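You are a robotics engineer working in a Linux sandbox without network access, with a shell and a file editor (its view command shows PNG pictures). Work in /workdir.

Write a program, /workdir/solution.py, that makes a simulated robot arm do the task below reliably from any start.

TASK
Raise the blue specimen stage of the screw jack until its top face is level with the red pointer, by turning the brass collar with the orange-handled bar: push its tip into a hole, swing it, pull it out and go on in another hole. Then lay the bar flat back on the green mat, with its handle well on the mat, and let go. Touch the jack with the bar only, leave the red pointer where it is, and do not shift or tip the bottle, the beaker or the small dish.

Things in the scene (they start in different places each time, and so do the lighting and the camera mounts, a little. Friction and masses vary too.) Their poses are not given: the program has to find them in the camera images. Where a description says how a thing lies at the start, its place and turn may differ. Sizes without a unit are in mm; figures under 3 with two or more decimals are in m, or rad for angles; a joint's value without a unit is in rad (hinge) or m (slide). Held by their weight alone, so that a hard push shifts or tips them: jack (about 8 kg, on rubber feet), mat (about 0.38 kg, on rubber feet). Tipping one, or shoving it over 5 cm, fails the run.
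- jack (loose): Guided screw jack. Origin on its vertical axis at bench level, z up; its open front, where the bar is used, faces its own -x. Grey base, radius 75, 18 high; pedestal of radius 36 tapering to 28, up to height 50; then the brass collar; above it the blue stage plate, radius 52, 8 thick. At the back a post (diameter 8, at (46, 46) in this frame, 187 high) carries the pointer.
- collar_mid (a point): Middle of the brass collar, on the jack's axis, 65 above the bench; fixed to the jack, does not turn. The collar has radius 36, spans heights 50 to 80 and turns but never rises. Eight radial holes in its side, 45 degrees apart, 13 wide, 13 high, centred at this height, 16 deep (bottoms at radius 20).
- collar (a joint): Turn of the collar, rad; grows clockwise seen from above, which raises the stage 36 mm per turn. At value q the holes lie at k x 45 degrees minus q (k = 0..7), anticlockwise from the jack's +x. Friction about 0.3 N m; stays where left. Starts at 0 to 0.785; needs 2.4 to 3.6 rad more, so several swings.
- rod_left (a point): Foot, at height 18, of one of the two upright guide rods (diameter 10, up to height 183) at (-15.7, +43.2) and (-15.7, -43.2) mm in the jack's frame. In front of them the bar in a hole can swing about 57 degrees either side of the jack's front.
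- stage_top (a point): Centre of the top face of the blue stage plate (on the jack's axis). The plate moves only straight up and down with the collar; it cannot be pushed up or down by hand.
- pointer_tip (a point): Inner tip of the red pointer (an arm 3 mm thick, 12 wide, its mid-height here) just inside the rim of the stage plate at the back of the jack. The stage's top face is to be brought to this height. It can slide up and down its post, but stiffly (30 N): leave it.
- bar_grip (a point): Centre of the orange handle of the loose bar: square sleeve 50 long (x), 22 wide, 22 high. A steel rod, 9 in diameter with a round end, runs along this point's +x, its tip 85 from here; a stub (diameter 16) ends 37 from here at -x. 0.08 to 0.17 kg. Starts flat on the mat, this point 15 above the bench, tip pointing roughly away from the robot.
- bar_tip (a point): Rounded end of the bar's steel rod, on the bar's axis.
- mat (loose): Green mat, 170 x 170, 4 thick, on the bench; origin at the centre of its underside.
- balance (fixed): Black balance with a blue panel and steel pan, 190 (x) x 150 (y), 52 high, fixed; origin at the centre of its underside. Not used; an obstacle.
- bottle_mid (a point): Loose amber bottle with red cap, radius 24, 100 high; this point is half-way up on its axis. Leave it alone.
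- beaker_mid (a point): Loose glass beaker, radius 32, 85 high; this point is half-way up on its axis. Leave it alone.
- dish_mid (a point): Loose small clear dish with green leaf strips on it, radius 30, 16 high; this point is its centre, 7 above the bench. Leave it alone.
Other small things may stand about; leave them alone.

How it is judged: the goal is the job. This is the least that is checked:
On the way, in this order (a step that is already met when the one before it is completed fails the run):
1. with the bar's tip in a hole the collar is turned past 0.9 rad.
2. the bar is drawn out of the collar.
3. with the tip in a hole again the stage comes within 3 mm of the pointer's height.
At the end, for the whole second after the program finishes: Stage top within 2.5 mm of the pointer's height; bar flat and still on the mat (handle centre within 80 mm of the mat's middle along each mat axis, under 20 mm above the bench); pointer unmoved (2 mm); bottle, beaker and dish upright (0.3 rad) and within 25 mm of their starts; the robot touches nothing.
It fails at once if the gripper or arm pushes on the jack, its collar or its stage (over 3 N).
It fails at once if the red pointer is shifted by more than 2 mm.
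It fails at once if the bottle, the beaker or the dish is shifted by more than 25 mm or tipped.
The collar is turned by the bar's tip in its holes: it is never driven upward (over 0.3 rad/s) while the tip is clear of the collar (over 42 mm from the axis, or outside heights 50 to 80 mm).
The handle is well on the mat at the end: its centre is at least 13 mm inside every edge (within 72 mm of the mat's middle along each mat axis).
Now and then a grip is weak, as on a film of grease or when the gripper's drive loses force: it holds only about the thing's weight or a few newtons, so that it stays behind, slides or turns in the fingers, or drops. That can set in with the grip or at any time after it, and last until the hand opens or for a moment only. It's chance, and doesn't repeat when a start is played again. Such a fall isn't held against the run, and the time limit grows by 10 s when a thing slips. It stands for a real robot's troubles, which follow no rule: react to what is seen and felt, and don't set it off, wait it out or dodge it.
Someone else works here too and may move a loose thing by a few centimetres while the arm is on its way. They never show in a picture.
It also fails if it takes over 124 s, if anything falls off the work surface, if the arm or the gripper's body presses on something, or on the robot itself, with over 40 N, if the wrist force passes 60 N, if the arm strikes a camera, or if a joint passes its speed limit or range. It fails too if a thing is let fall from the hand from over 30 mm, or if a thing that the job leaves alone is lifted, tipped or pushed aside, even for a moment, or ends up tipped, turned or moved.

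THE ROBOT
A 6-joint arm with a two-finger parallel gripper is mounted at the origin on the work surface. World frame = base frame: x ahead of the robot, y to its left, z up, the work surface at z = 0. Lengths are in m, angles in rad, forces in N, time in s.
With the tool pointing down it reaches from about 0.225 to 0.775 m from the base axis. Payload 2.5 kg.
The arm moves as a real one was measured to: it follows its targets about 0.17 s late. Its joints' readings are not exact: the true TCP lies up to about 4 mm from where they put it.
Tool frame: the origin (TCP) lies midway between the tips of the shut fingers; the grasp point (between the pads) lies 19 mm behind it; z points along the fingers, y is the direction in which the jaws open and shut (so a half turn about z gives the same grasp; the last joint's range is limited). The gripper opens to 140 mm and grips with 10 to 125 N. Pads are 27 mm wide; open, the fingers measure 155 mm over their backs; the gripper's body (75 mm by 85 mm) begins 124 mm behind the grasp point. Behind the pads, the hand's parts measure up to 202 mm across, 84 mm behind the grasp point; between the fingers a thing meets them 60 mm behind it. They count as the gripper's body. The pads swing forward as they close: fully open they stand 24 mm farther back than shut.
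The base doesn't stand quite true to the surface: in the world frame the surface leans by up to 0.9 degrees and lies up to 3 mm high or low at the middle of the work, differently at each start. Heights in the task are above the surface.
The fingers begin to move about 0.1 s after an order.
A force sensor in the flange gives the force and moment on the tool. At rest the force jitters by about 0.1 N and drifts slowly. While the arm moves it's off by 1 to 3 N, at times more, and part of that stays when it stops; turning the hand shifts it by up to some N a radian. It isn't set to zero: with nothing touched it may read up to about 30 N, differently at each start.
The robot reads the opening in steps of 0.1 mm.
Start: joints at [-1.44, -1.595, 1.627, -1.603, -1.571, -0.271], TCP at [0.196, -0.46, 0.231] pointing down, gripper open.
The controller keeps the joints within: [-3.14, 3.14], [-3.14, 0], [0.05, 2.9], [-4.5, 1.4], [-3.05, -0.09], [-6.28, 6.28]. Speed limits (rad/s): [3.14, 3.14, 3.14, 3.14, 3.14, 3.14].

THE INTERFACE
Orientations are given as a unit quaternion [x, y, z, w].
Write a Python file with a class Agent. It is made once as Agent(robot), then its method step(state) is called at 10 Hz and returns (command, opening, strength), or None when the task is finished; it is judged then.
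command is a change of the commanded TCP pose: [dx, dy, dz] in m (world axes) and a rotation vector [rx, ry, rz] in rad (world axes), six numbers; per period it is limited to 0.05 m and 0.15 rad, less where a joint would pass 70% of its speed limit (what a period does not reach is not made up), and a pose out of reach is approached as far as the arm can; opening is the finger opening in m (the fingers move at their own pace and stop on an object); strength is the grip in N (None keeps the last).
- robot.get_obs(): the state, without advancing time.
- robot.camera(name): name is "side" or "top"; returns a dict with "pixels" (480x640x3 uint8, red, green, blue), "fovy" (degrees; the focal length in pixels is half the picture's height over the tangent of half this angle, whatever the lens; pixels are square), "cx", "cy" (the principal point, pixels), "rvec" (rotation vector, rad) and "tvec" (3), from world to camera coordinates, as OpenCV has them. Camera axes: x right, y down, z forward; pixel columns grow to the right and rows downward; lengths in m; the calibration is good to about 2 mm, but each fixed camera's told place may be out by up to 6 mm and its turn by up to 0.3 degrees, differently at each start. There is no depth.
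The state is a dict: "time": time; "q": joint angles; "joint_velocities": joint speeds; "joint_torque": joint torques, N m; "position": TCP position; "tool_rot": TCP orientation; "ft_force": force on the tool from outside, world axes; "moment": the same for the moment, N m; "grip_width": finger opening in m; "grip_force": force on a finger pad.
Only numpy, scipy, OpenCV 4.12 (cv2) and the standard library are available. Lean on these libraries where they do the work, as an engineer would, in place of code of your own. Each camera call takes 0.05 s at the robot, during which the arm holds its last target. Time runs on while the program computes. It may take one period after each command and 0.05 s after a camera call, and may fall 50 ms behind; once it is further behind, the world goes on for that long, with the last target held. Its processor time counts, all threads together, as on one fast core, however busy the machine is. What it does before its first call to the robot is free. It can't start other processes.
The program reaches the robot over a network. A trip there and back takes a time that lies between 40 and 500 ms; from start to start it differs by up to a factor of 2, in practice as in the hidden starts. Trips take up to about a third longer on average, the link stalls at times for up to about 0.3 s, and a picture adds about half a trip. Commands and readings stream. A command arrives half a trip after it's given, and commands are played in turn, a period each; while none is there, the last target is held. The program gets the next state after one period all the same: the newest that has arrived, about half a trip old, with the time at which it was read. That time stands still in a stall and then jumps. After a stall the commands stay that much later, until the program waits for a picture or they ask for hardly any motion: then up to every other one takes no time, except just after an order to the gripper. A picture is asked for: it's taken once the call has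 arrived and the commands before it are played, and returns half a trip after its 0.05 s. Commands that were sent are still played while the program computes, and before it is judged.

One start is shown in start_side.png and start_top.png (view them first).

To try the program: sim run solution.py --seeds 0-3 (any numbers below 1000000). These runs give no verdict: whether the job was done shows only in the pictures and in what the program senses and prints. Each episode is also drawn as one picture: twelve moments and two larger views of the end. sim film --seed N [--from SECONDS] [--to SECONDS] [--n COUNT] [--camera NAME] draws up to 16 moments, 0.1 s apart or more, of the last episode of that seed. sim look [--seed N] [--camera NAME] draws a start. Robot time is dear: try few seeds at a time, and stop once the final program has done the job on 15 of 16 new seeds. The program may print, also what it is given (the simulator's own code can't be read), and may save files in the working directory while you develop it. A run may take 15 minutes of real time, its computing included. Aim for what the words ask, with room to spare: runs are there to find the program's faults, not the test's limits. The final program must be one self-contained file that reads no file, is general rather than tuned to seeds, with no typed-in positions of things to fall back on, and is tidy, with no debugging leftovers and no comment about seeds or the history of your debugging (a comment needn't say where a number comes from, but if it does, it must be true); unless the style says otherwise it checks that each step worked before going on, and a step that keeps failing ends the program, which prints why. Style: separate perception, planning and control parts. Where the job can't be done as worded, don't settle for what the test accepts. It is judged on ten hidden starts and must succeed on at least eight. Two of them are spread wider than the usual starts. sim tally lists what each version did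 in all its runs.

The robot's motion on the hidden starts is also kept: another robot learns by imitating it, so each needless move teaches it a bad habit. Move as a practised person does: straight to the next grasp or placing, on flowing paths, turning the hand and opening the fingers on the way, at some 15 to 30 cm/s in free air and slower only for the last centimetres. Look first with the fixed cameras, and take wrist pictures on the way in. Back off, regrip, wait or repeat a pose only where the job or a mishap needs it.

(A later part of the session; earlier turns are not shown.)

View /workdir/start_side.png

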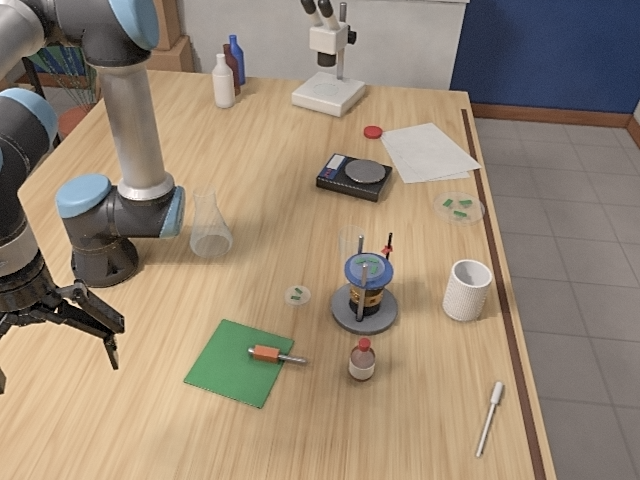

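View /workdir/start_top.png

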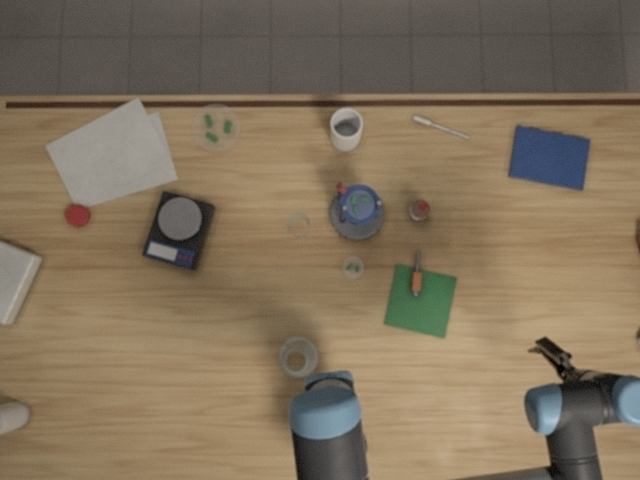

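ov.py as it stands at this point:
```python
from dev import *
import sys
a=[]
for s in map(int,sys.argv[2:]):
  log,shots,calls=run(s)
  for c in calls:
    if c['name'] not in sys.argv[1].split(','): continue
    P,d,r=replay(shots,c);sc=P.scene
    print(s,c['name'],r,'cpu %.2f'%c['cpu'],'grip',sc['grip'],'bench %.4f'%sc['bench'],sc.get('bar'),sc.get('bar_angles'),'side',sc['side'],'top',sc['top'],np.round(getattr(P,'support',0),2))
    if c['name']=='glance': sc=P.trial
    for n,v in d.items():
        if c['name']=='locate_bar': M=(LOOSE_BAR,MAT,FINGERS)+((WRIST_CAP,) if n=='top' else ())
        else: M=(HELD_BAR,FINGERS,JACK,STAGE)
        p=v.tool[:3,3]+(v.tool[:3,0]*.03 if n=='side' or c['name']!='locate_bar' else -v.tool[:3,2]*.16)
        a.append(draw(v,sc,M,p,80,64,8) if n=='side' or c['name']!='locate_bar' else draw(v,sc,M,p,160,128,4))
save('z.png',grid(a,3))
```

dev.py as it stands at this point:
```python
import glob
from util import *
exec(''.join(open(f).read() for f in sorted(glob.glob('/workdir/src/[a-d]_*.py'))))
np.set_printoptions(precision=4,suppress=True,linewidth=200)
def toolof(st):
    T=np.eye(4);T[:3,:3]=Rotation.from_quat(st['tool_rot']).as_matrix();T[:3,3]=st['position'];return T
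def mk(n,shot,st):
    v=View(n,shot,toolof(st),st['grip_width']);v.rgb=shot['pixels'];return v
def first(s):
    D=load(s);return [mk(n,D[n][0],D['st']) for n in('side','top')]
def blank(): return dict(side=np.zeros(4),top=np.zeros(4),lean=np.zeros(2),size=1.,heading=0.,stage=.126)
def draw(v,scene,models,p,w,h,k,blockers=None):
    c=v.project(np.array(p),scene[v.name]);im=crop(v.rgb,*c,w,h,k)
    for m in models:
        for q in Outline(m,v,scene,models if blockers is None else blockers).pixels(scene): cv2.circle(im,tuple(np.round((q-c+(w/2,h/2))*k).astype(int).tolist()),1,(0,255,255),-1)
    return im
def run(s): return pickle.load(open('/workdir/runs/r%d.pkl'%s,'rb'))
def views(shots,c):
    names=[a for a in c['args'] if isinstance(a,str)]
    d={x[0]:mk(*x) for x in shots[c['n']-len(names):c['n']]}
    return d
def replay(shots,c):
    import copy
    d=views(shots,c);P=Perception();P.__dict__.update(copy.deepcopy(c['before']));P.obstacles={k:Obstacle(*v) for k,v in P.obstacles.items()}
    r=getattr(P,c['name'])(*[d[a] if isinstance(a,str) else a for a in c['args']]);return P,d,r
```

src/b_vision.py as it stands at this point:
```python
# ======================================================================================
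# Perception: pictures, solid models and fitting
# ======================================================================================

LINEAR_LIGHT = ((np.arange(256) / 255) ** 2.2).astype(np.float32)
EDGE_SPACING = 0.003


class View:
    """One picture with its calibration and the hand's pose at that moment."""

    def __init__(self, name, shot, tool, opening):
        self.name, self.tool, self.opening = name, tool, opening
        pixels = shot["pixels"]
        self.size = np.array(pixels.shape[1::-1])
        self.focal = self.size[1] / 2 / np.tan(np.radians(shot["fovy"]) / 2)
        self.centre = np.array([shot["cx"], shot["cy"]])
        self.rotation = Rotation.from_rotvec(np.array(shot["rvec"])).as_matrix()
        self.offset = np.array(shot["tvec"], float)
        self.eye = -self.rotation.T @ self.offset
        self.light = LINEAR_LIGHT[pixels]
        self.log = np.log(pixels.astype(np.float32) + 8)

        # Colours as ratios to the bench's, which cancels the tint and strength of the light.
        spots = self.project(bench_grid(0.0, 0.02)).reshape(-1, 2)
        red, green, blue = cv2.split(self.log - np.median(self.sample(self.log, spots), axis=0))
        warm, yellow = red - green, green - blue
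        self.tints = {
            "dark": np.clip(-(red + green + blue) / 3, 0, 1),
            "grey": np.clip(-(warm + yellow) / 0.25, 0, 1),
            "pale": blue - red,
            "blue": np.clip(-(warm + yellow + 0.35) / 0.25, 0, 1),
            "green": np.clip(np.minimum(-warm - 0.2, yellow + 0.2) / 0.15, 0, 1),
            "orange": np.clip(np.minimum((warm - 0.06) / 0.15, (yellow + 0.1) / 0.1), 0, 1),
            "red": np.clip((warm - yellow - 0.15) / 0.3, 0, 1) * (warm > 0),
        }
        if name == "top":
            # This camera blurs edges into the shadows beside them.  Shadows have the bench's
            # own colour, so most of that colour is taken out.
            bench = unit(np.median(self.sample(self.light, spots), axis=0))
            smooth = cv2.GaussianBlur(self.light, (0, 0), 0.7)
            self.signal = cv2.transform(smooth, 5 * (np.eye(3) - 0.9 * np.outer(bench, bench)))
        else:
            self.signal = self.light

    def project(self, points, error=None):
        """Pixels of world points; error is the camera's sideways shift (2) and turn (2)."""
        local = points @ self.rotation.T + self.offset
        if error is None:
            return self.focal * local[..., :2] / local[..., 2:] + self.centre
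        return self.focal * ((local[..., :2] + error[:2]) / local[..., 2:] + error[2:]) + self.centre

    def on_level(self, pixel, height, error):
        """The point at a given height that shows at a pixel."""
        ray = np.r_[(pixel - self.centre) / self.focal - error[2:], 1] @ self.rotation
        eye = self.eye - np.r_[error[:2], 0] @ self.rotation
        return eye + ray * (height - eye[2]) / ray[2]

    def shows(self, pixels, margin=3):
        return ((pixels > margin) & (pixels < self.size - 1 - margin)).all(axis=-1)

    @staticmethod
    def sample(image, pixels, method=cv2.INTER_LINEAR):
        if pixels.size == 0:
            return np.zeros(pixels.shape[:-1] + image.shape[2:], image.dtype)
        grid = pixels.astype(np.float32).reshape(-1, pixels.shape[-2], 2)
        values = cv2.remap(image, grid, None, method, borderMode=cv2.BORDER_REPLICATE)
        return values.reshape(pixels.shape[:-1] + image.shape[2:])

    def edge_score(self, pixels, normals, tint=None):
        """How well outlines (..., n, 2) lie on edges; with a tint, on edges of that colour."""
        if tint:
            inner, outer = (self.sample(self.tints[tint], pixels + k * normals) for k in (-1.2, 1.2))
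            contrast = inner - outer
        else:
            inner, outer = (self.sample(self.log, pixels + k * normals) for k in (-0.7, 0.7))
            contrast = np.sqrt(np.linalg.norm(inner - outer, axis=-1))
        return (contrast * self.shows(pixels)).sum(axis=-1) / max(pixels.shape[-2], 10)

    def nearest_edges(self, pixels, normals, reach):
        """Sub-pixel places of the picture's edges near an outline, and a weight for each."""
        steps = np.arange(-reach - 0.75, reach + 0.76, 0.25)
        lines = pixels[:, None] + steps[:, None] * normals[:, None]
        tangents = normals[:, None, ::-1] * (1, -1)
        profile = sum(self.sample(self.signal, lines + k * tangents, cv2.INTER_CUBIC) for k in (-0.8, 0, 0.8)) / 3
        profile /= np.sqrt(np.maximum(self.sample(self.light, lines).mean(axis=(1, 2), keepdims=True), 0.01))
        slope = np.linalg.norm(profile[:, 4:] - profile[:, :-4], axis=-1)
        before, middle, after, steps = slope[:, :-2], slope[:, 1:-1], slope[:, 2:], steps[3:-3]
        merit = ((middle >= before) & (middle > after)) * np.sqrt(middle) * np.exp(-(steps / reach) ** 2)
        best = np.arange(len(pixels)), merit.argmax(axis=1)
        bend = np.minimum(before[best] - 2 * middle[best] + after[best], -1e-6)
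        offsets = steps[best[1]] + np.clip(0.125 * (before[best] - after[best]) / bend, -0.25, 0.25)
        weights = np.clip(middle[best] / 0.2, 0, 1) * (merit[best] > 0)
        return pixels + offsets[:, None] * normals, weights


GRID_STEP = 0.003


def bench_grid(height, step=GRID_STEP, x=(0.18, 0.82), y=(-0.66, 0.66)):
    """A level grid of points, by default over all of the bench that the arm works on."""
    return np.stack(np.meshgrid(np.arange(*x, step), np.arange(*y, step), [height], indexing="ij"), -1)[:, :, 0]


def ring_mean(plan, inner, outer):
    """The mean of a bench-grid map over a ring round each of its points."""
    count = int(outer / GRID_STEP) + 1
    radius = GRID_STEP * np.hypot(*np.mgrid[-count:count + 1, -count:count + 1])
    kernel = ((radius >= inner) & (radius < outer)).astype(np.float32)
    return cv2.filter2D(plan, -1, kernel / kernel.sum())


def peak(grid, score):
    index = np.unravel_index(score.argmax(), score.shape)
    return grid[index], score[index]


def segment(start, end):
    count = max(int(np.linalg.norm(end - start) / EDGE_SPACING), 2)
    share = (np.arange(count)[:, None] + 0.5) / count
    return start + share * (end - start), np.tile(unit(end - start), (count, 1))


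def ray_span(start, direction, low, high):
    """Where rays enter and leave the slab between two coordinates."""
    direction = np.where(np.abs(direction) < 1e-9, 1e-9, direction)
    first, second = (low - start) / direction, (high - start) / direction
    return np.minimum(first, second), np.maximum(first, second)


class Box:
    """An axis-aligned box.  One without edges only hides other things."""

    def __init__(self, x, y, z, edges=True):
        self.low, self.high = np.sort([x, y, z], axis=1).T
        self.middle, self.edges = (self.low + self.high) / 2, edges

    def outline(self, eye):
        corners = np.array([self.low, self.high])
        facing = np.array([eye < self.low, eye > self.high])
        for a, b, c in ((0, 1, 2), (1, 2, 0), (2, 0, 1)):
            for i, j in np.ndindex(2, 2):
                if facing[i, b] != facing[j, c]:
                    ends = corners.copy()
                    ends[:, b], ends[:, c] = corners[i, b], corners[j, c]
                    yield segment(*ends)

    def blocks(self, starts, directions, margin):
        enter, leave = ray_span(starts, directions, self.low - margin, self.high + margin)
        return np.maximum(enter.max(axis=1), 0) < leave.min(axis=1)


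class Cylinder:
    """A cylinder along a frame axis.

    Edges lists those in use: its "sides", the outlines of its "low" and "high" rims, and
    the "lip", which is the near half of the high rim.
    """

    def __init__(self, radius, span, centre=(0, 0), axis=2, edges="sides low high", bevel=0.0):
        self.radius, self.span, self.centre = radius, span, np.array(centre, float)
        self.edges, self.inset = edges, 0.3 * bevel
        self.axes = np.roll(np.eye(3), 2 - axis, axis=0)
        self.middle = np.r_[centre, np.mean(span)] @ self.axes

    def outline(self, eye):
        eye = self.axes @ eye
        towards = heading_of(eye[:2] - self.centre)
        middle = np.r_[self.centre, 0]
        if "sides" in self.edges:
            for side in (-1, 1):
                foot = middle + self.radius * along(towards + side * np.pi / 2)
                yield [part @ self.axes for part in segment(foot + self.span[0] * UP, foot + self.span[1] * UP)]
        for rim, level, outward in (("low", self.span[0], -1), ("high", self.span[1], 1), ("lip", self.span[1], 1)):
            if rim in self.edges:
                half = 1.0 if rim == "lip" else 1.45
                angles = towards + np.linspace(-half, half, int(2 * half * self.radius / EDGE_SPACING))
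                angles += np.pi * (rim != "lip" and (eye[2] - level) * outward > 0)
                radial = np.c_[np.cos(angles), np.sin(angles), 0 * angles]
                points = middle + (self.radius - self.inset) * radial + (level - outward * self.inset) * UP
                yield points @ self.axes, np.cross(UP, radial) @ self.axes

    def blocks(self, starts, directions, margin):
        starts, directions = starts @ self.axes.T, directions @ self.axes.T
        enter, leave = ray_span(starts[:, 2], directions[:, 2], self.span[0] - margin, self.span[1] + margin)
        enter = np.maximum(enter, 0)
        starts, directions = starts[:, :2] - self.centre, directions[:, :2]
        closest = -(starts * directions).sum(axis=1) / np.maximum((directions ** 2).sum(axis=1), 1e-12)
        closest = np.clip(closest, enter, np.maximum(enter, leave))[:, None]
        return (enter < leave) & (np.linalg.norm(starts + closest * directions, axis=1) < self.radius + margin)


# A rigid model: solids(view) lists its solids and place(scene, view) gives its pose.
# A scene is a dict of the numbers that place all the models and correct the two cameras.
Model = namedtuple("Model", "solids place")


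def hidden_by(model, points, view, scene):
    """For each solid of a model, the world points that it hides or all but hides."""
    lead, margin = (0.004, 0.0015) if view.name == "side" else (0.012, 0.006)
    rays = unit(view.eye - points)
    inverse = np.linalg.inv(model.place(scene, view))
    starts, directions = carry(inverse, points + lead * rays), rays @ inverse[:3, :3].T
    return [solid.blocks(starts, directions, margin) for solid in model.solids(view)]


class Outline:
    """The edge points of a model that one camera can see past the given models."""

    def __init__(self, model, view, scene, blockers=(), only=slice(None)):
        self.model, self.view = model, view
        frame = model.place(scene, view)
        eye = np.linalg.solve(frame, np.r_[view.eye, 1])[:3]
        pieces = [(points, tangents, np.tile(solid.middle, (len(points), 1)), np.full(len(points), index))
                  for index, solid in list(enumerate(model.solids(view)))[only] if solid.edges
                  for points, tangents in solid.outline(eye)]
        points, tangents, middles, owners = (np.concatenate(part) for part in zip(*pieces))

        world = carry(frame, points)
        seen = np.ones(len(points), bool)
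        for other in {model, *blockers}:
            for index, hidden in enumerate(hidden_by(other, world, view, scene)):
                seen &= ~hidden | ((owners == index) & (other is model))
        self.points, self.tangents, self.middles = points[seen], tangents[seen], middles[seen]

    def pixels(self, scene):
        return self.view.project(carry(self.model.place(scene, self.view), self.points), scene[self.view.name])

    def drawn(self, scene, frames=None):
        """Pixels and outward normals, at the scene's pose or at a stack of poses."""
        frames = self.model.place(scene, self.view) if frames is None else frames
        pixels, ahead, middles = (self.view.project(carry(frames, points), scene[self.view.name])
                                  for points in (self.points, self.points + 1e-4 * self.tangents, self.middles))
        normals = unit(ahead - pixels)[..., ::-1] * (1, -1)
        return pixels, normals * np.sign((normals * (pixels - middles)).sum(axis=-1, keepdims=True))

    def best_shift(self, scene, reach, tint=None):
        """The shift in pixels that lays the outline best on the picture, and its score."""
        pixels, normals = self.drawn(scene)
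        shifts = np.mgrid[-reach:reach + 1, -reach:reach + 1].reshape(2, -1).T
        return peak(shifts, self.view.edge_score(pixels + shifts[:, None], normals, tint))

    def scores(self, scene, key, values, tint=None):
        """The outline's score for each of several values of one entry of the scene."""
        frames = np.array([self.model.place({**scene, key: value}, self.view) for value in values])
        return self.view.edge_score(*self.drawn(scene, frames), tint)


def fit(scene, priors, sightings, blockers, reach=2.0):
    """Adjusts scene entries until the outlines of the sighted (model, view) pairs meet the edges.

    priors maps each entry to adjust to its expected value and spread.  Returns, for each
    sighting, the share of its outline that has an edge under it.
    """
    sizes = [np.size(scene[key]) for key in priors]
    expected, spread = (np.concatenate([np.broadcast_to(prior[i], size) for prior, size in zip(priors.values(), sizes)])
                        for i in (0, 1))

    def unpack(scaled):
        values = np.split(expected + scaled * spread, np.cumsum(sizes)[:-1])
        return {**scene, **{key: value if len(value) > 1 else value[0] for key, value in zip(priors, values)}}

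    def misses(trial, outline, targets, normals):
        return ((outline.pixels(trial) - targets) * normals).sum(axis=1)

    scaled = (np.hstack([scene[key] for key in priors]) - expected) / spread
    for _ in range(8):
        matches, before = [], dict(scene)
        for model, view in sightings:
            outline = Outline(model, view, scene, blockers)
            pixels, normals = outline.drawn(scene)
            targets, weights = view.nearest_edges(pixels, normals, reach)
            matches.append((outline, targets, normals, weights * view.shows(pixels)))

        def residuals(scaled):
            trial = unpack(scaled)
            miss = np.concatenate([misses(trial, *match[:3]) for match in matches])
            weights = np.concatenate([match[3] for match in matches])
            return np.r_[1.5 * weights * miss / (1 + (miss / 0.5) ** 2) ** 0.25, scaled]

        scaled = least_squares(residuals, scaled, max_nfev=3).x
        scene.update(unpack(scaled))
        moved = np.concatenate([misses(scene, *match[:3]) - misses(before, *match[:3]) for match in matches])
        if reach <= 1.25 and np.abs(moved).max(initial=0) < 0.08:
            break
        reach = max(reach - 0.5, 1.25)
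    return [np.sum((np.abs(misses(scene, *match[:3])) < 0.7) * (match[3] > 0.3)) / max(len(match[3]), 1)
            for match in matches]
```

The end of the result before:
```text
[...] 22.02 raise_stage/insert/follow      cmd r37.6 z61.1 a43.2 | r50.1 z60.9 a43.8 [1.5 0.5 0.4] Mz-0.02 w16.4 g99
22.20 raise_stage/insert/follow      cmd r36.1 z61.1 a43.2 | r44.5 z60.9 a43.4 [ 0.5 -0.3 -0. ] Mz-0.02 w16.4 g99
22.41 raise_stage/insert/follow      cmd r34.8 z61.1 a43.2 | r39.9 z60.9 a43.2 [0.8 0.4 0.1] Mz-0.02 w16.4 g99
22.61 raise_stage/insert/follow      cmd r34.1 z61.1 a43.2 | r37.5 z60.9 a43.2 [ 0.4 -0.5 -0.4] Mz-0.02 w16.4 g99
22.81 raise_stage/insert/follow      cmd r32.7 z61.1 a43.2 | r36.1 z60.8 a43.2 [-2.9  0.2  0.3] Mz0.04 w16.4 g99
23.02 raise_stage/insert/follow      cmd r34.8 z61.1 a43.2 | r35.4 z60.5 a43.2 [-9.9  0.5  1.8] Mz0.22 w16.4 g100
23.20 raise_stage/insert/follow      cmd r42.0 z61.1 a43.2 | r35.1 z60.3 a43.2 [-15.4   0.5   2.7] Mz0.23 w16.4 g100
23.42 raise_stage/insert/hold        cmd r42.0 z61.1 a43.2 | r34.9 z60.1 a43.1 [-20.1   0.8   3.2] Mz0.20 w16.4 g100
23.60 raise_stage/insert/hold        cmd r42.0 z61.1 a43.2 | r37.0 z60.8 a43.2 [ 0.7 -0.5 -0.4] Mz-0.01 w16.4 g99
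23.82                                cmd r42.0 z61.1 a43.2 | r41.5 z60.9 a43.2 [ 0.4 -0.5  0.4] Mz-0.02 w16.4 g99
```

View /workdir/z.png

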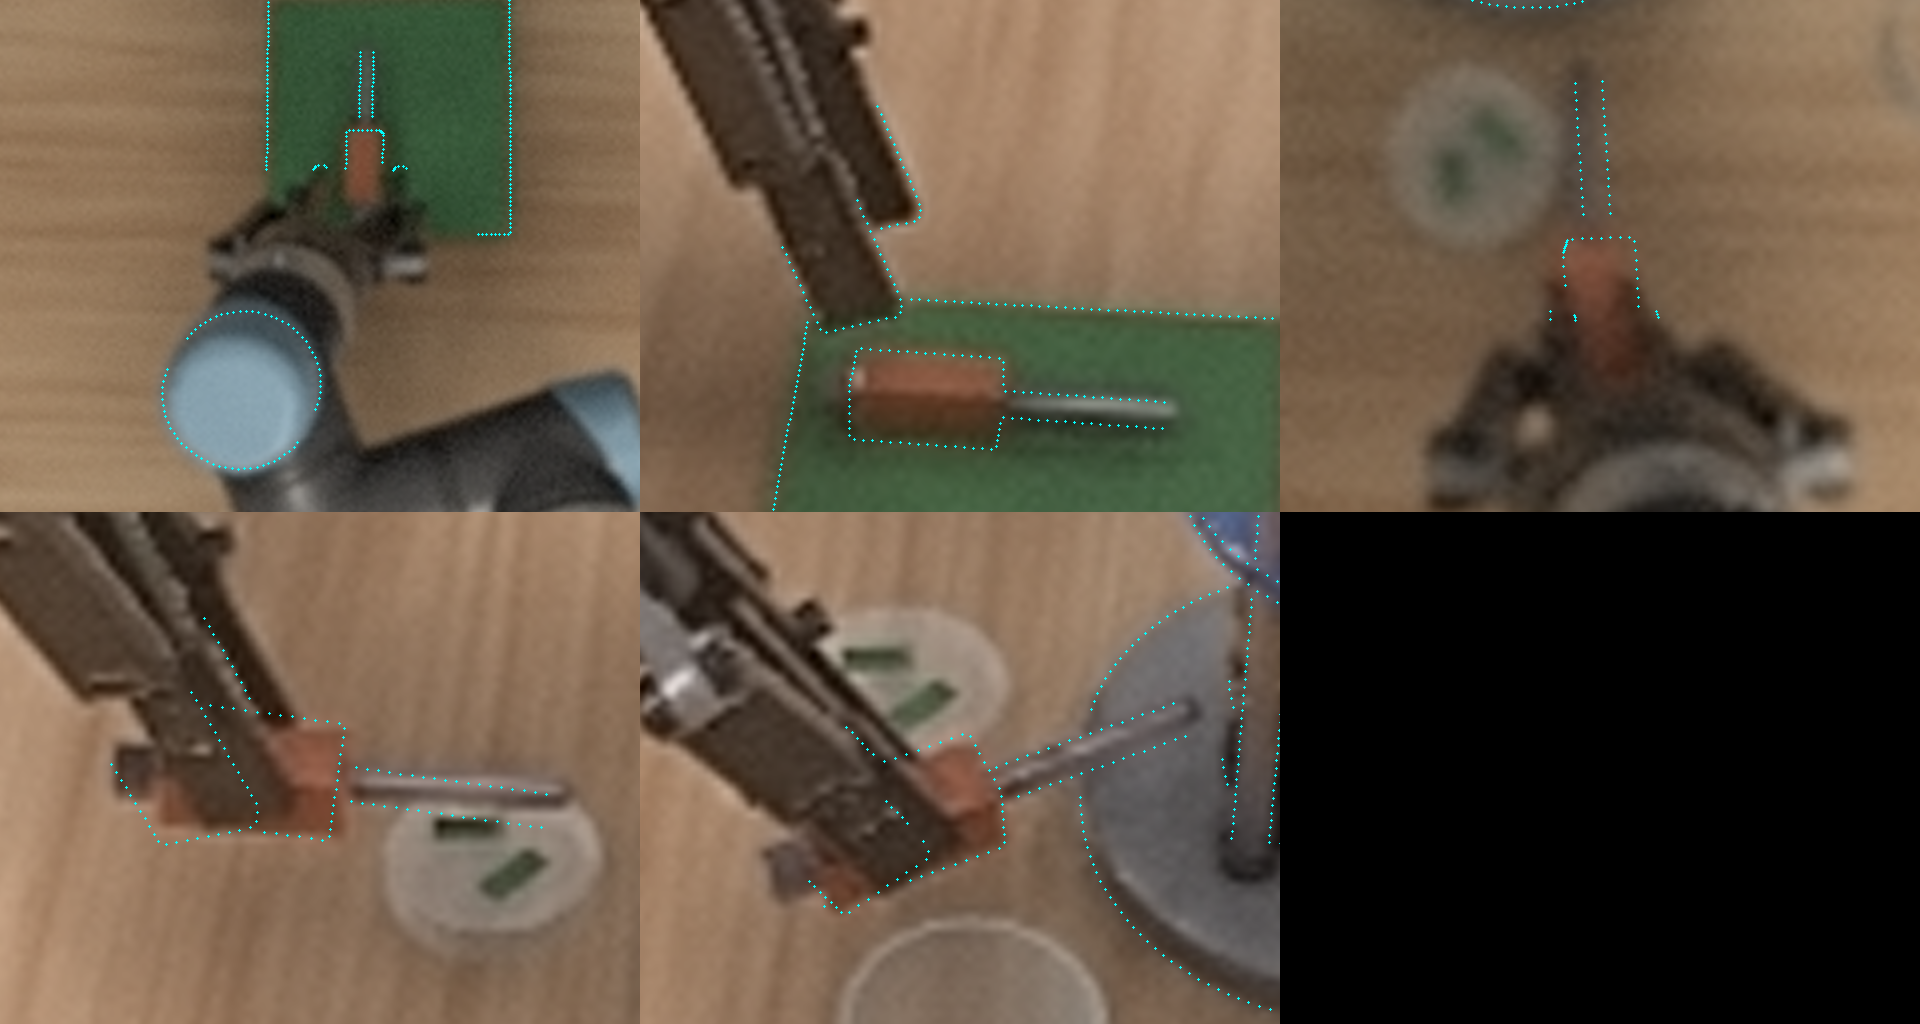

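```bash
cd /workdir; sed -i 's|"dark": np.clip(-(red + green + blue) / 3, 0, 1),|"dark": np.clip(-np.maximum(red, green), 0, 0.8),|' src/b_vision.py; python3 ov.py locate_bar,align 4
```

View /workdir/z.png

```text
4 locate_bar True cpu 0.44 grip [ 0.003  -0.002   0.3491] bench 0.0029 [0.4705 0.2675 0.015 ] [0.0034 0.0008 0.0005] side [-0.0001  0.0002 -0.0015  0.0016] top [ 0.0015 -0.0003  0.0008  0.0008] [0.61 0.74 0.98 0.53 0.86 0.56]
4 align True cpu 1.17 grip [-0.0065 -0.0093  0.4765] bench 0.0029 [0.4705 0.2675 0.015 ] [0.0034 0.0008 0.0005] side [-0.0074  0.0028 -0.0069  0.0023] top [0.0032 0.0071 0.0017 0.0061] [0.72 0.52 0.58]
```

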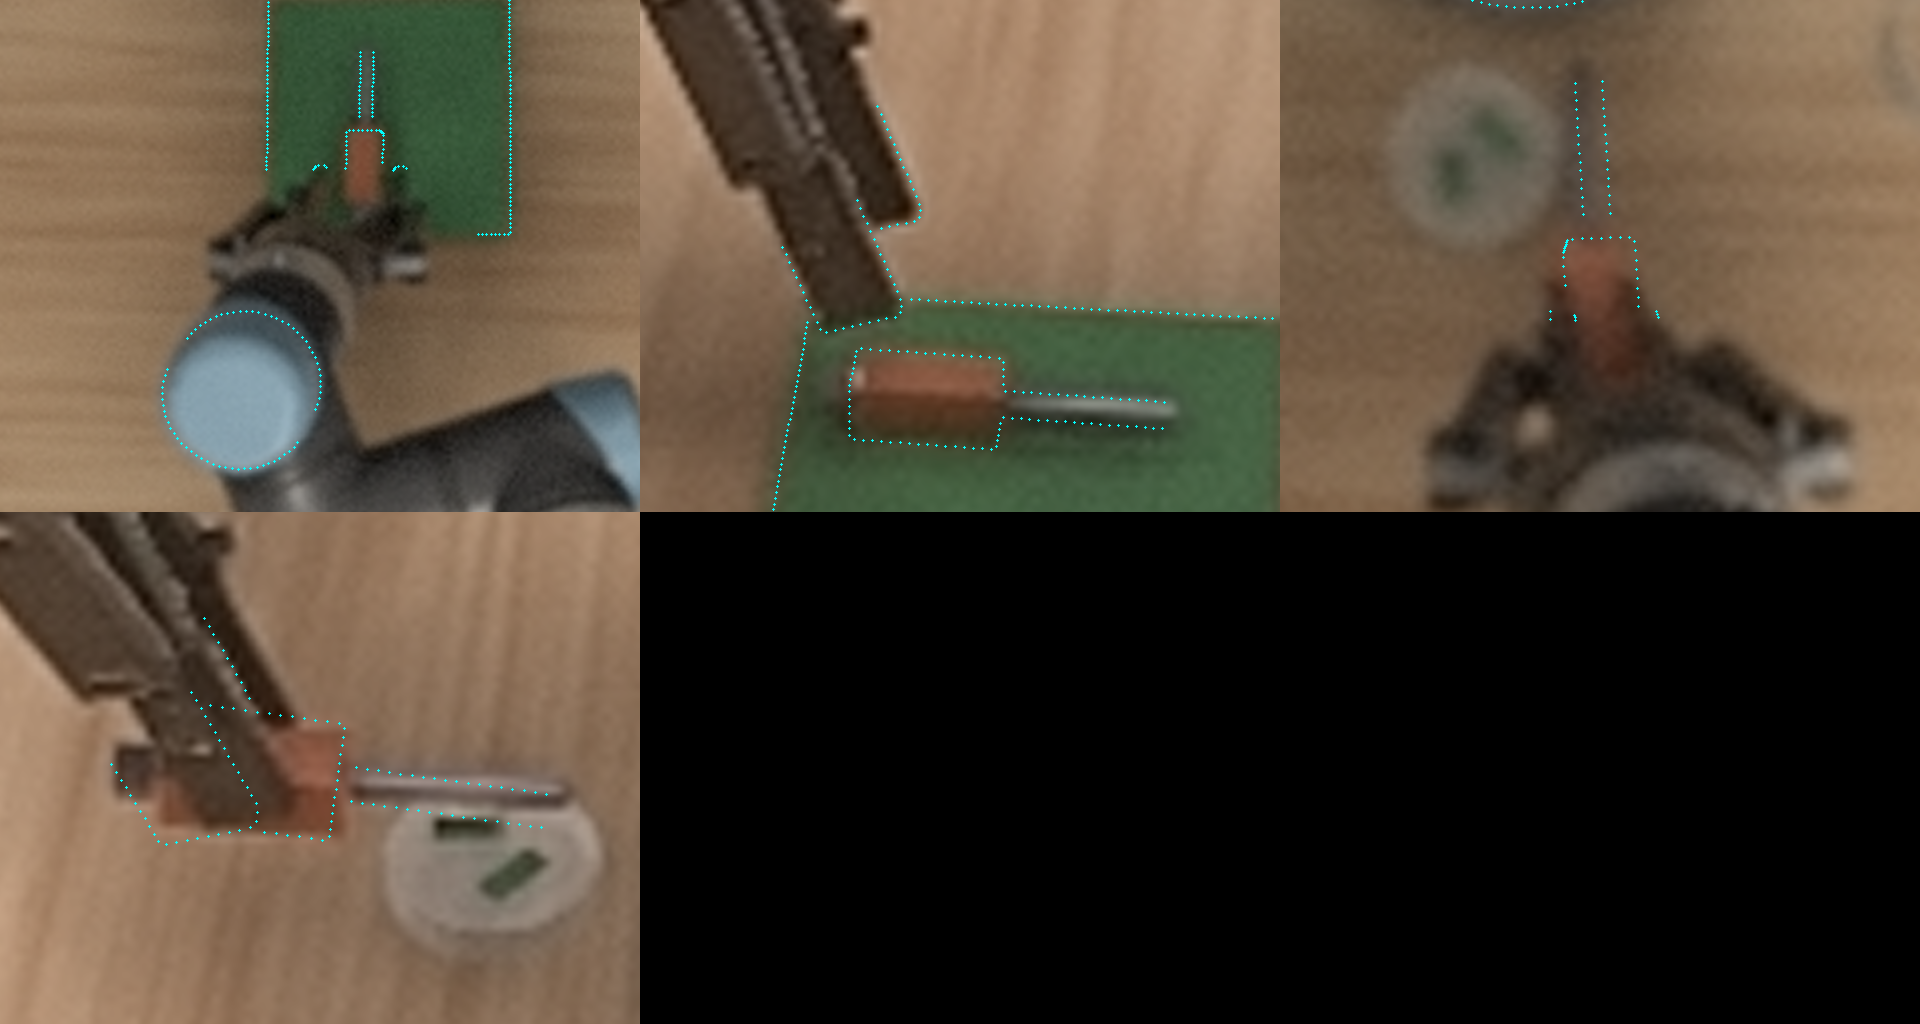

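```bash
cd /workdir; cat > t13.py <<'E'
from dev import *
import copy
log,shots,calls=run(4);c=[c for c in calls if c['name']=='align'][0];d=views(shots,c);sc=copy.deepcopy(c['before']['scene']);v=d['side']
o=Outline(FINGERS,v,sc,(HELD_BAR,));print(o.best_shift(sc,10,'dark'),o.best_shift(sc,3,'dark'),o.best_shift(sc,10))
p=v.tool[:3,3];a=[draw(v,sc,(FINGERS,HELD_BAR),p,64,64,10)]
for k in('dark','orange'):
    v.rgb=cv2.cvtColor((v.tints[k]*255).astype(np.uint8),8);a.append(draw(v,sc,(FINGERS,HELD_BAR),p,64,64,10))
save('z.png',grid(a,3))
E
python3 t13.py
```

View /workdir/z.png

```text
(array([-2,  1]), np.float32(0.34589687)) (array([-2,  1]), np.float32(0.34589687)) (array([-3,  0]), np.float32(0.73190176))
```

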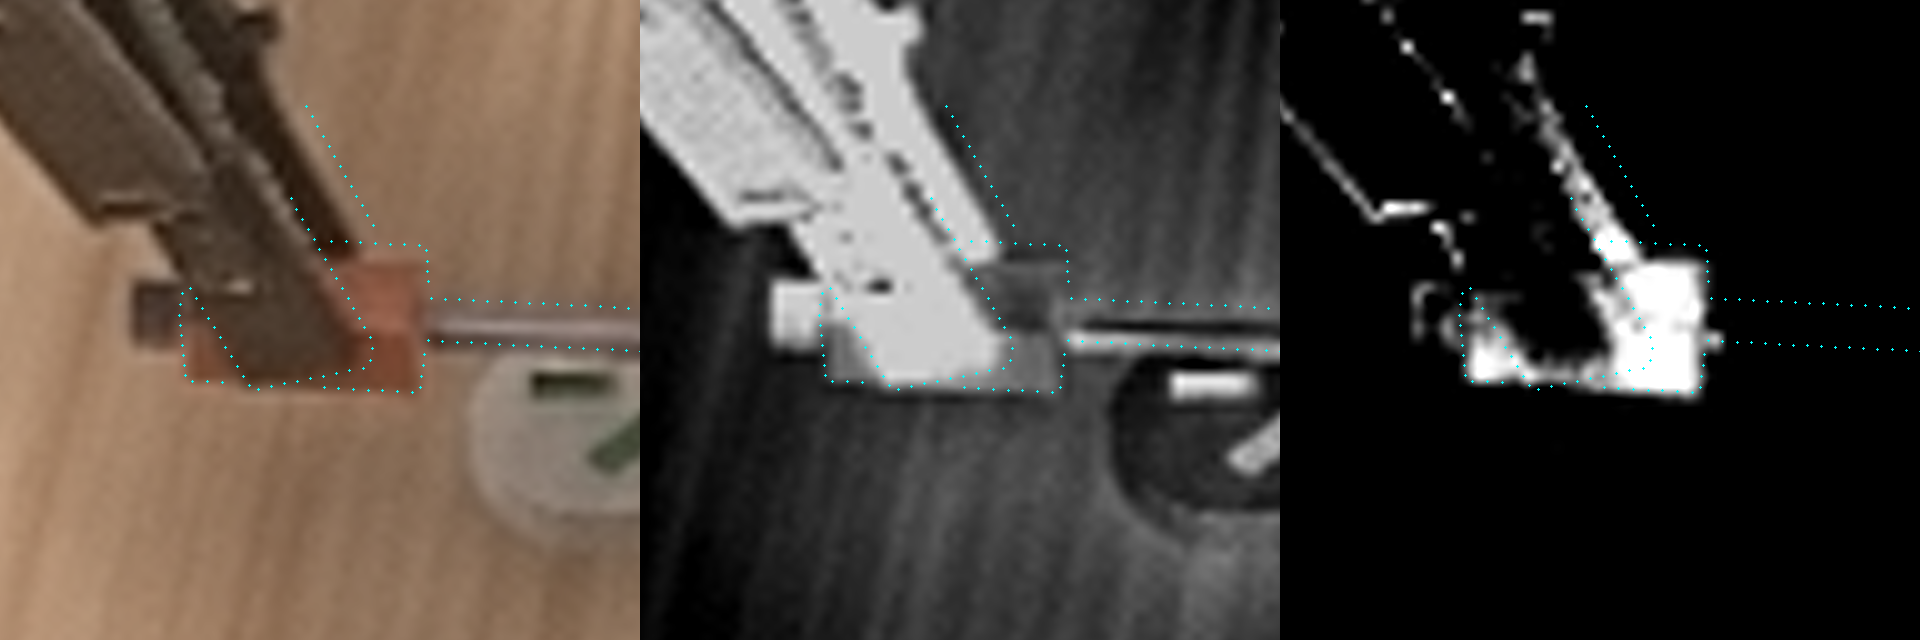

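```bash
cd /workdir; cat > t13.py <<'E'
from dev import *
import copy
log,shots,calls=run(4);c=[c for c in calls if c['name']=='align'][0];d=views(shots,c);P=Perception();P.scene=sc=copy.deepcopy(c['before']['scene']);side=d['side'];top=d['top']
B=(FINGERS,HELD_BAR);a=[]
def show():
    print(sc['side'],sc['top'],sc['grip'],sc['collar'])
    for v in(side,top):a.append(draw(v,sc,(FINGERS,HELD_BAR,JACK,STAGE),v.tool[:3,3]+(.09,0,0),120,90,4))
P.lock_camera(FINGERS, side, "dark", B);show();P.spot_grip(side);show();P.lock_camera(HELD_BAR, top, "orange", B);show();P.spot_jack(side,top,B);show()
save('z.png',grid(a,4))
E
python3 t13.py
```

View /workdir/z.png

```text
[-0.0001  0.0002 -0.0054  0.0035] [ 0.0015 -0.0003  0.0008  0.0008] [ 0.003  -0.002   0.3491] [ 0.6197 -0.0852  0.066 ]
[-0.0001  0.0002 -0.0054  0.0035] [ 0.0015 -0.0003  0.0008  0.0008] [-0.002  -0.005   0.4491] [ 0.6197 -0.0852  0.066 ]
[-0.0001  0.0002 -0.0054  0.0035] [ 0.0015 -0.0003  0.0008  0.0153] [-0.002  -0.005   0.4491] [ 0.6197 -0.0852  0.066 ]
[-0.0001  0.0002 -0.0102  0.0043] [ 0.0015 -0.0003 -0.0001  0.0094] [-0.002  -0.005   0.4491] [ 0.6292 -0.076   0.0693]
```

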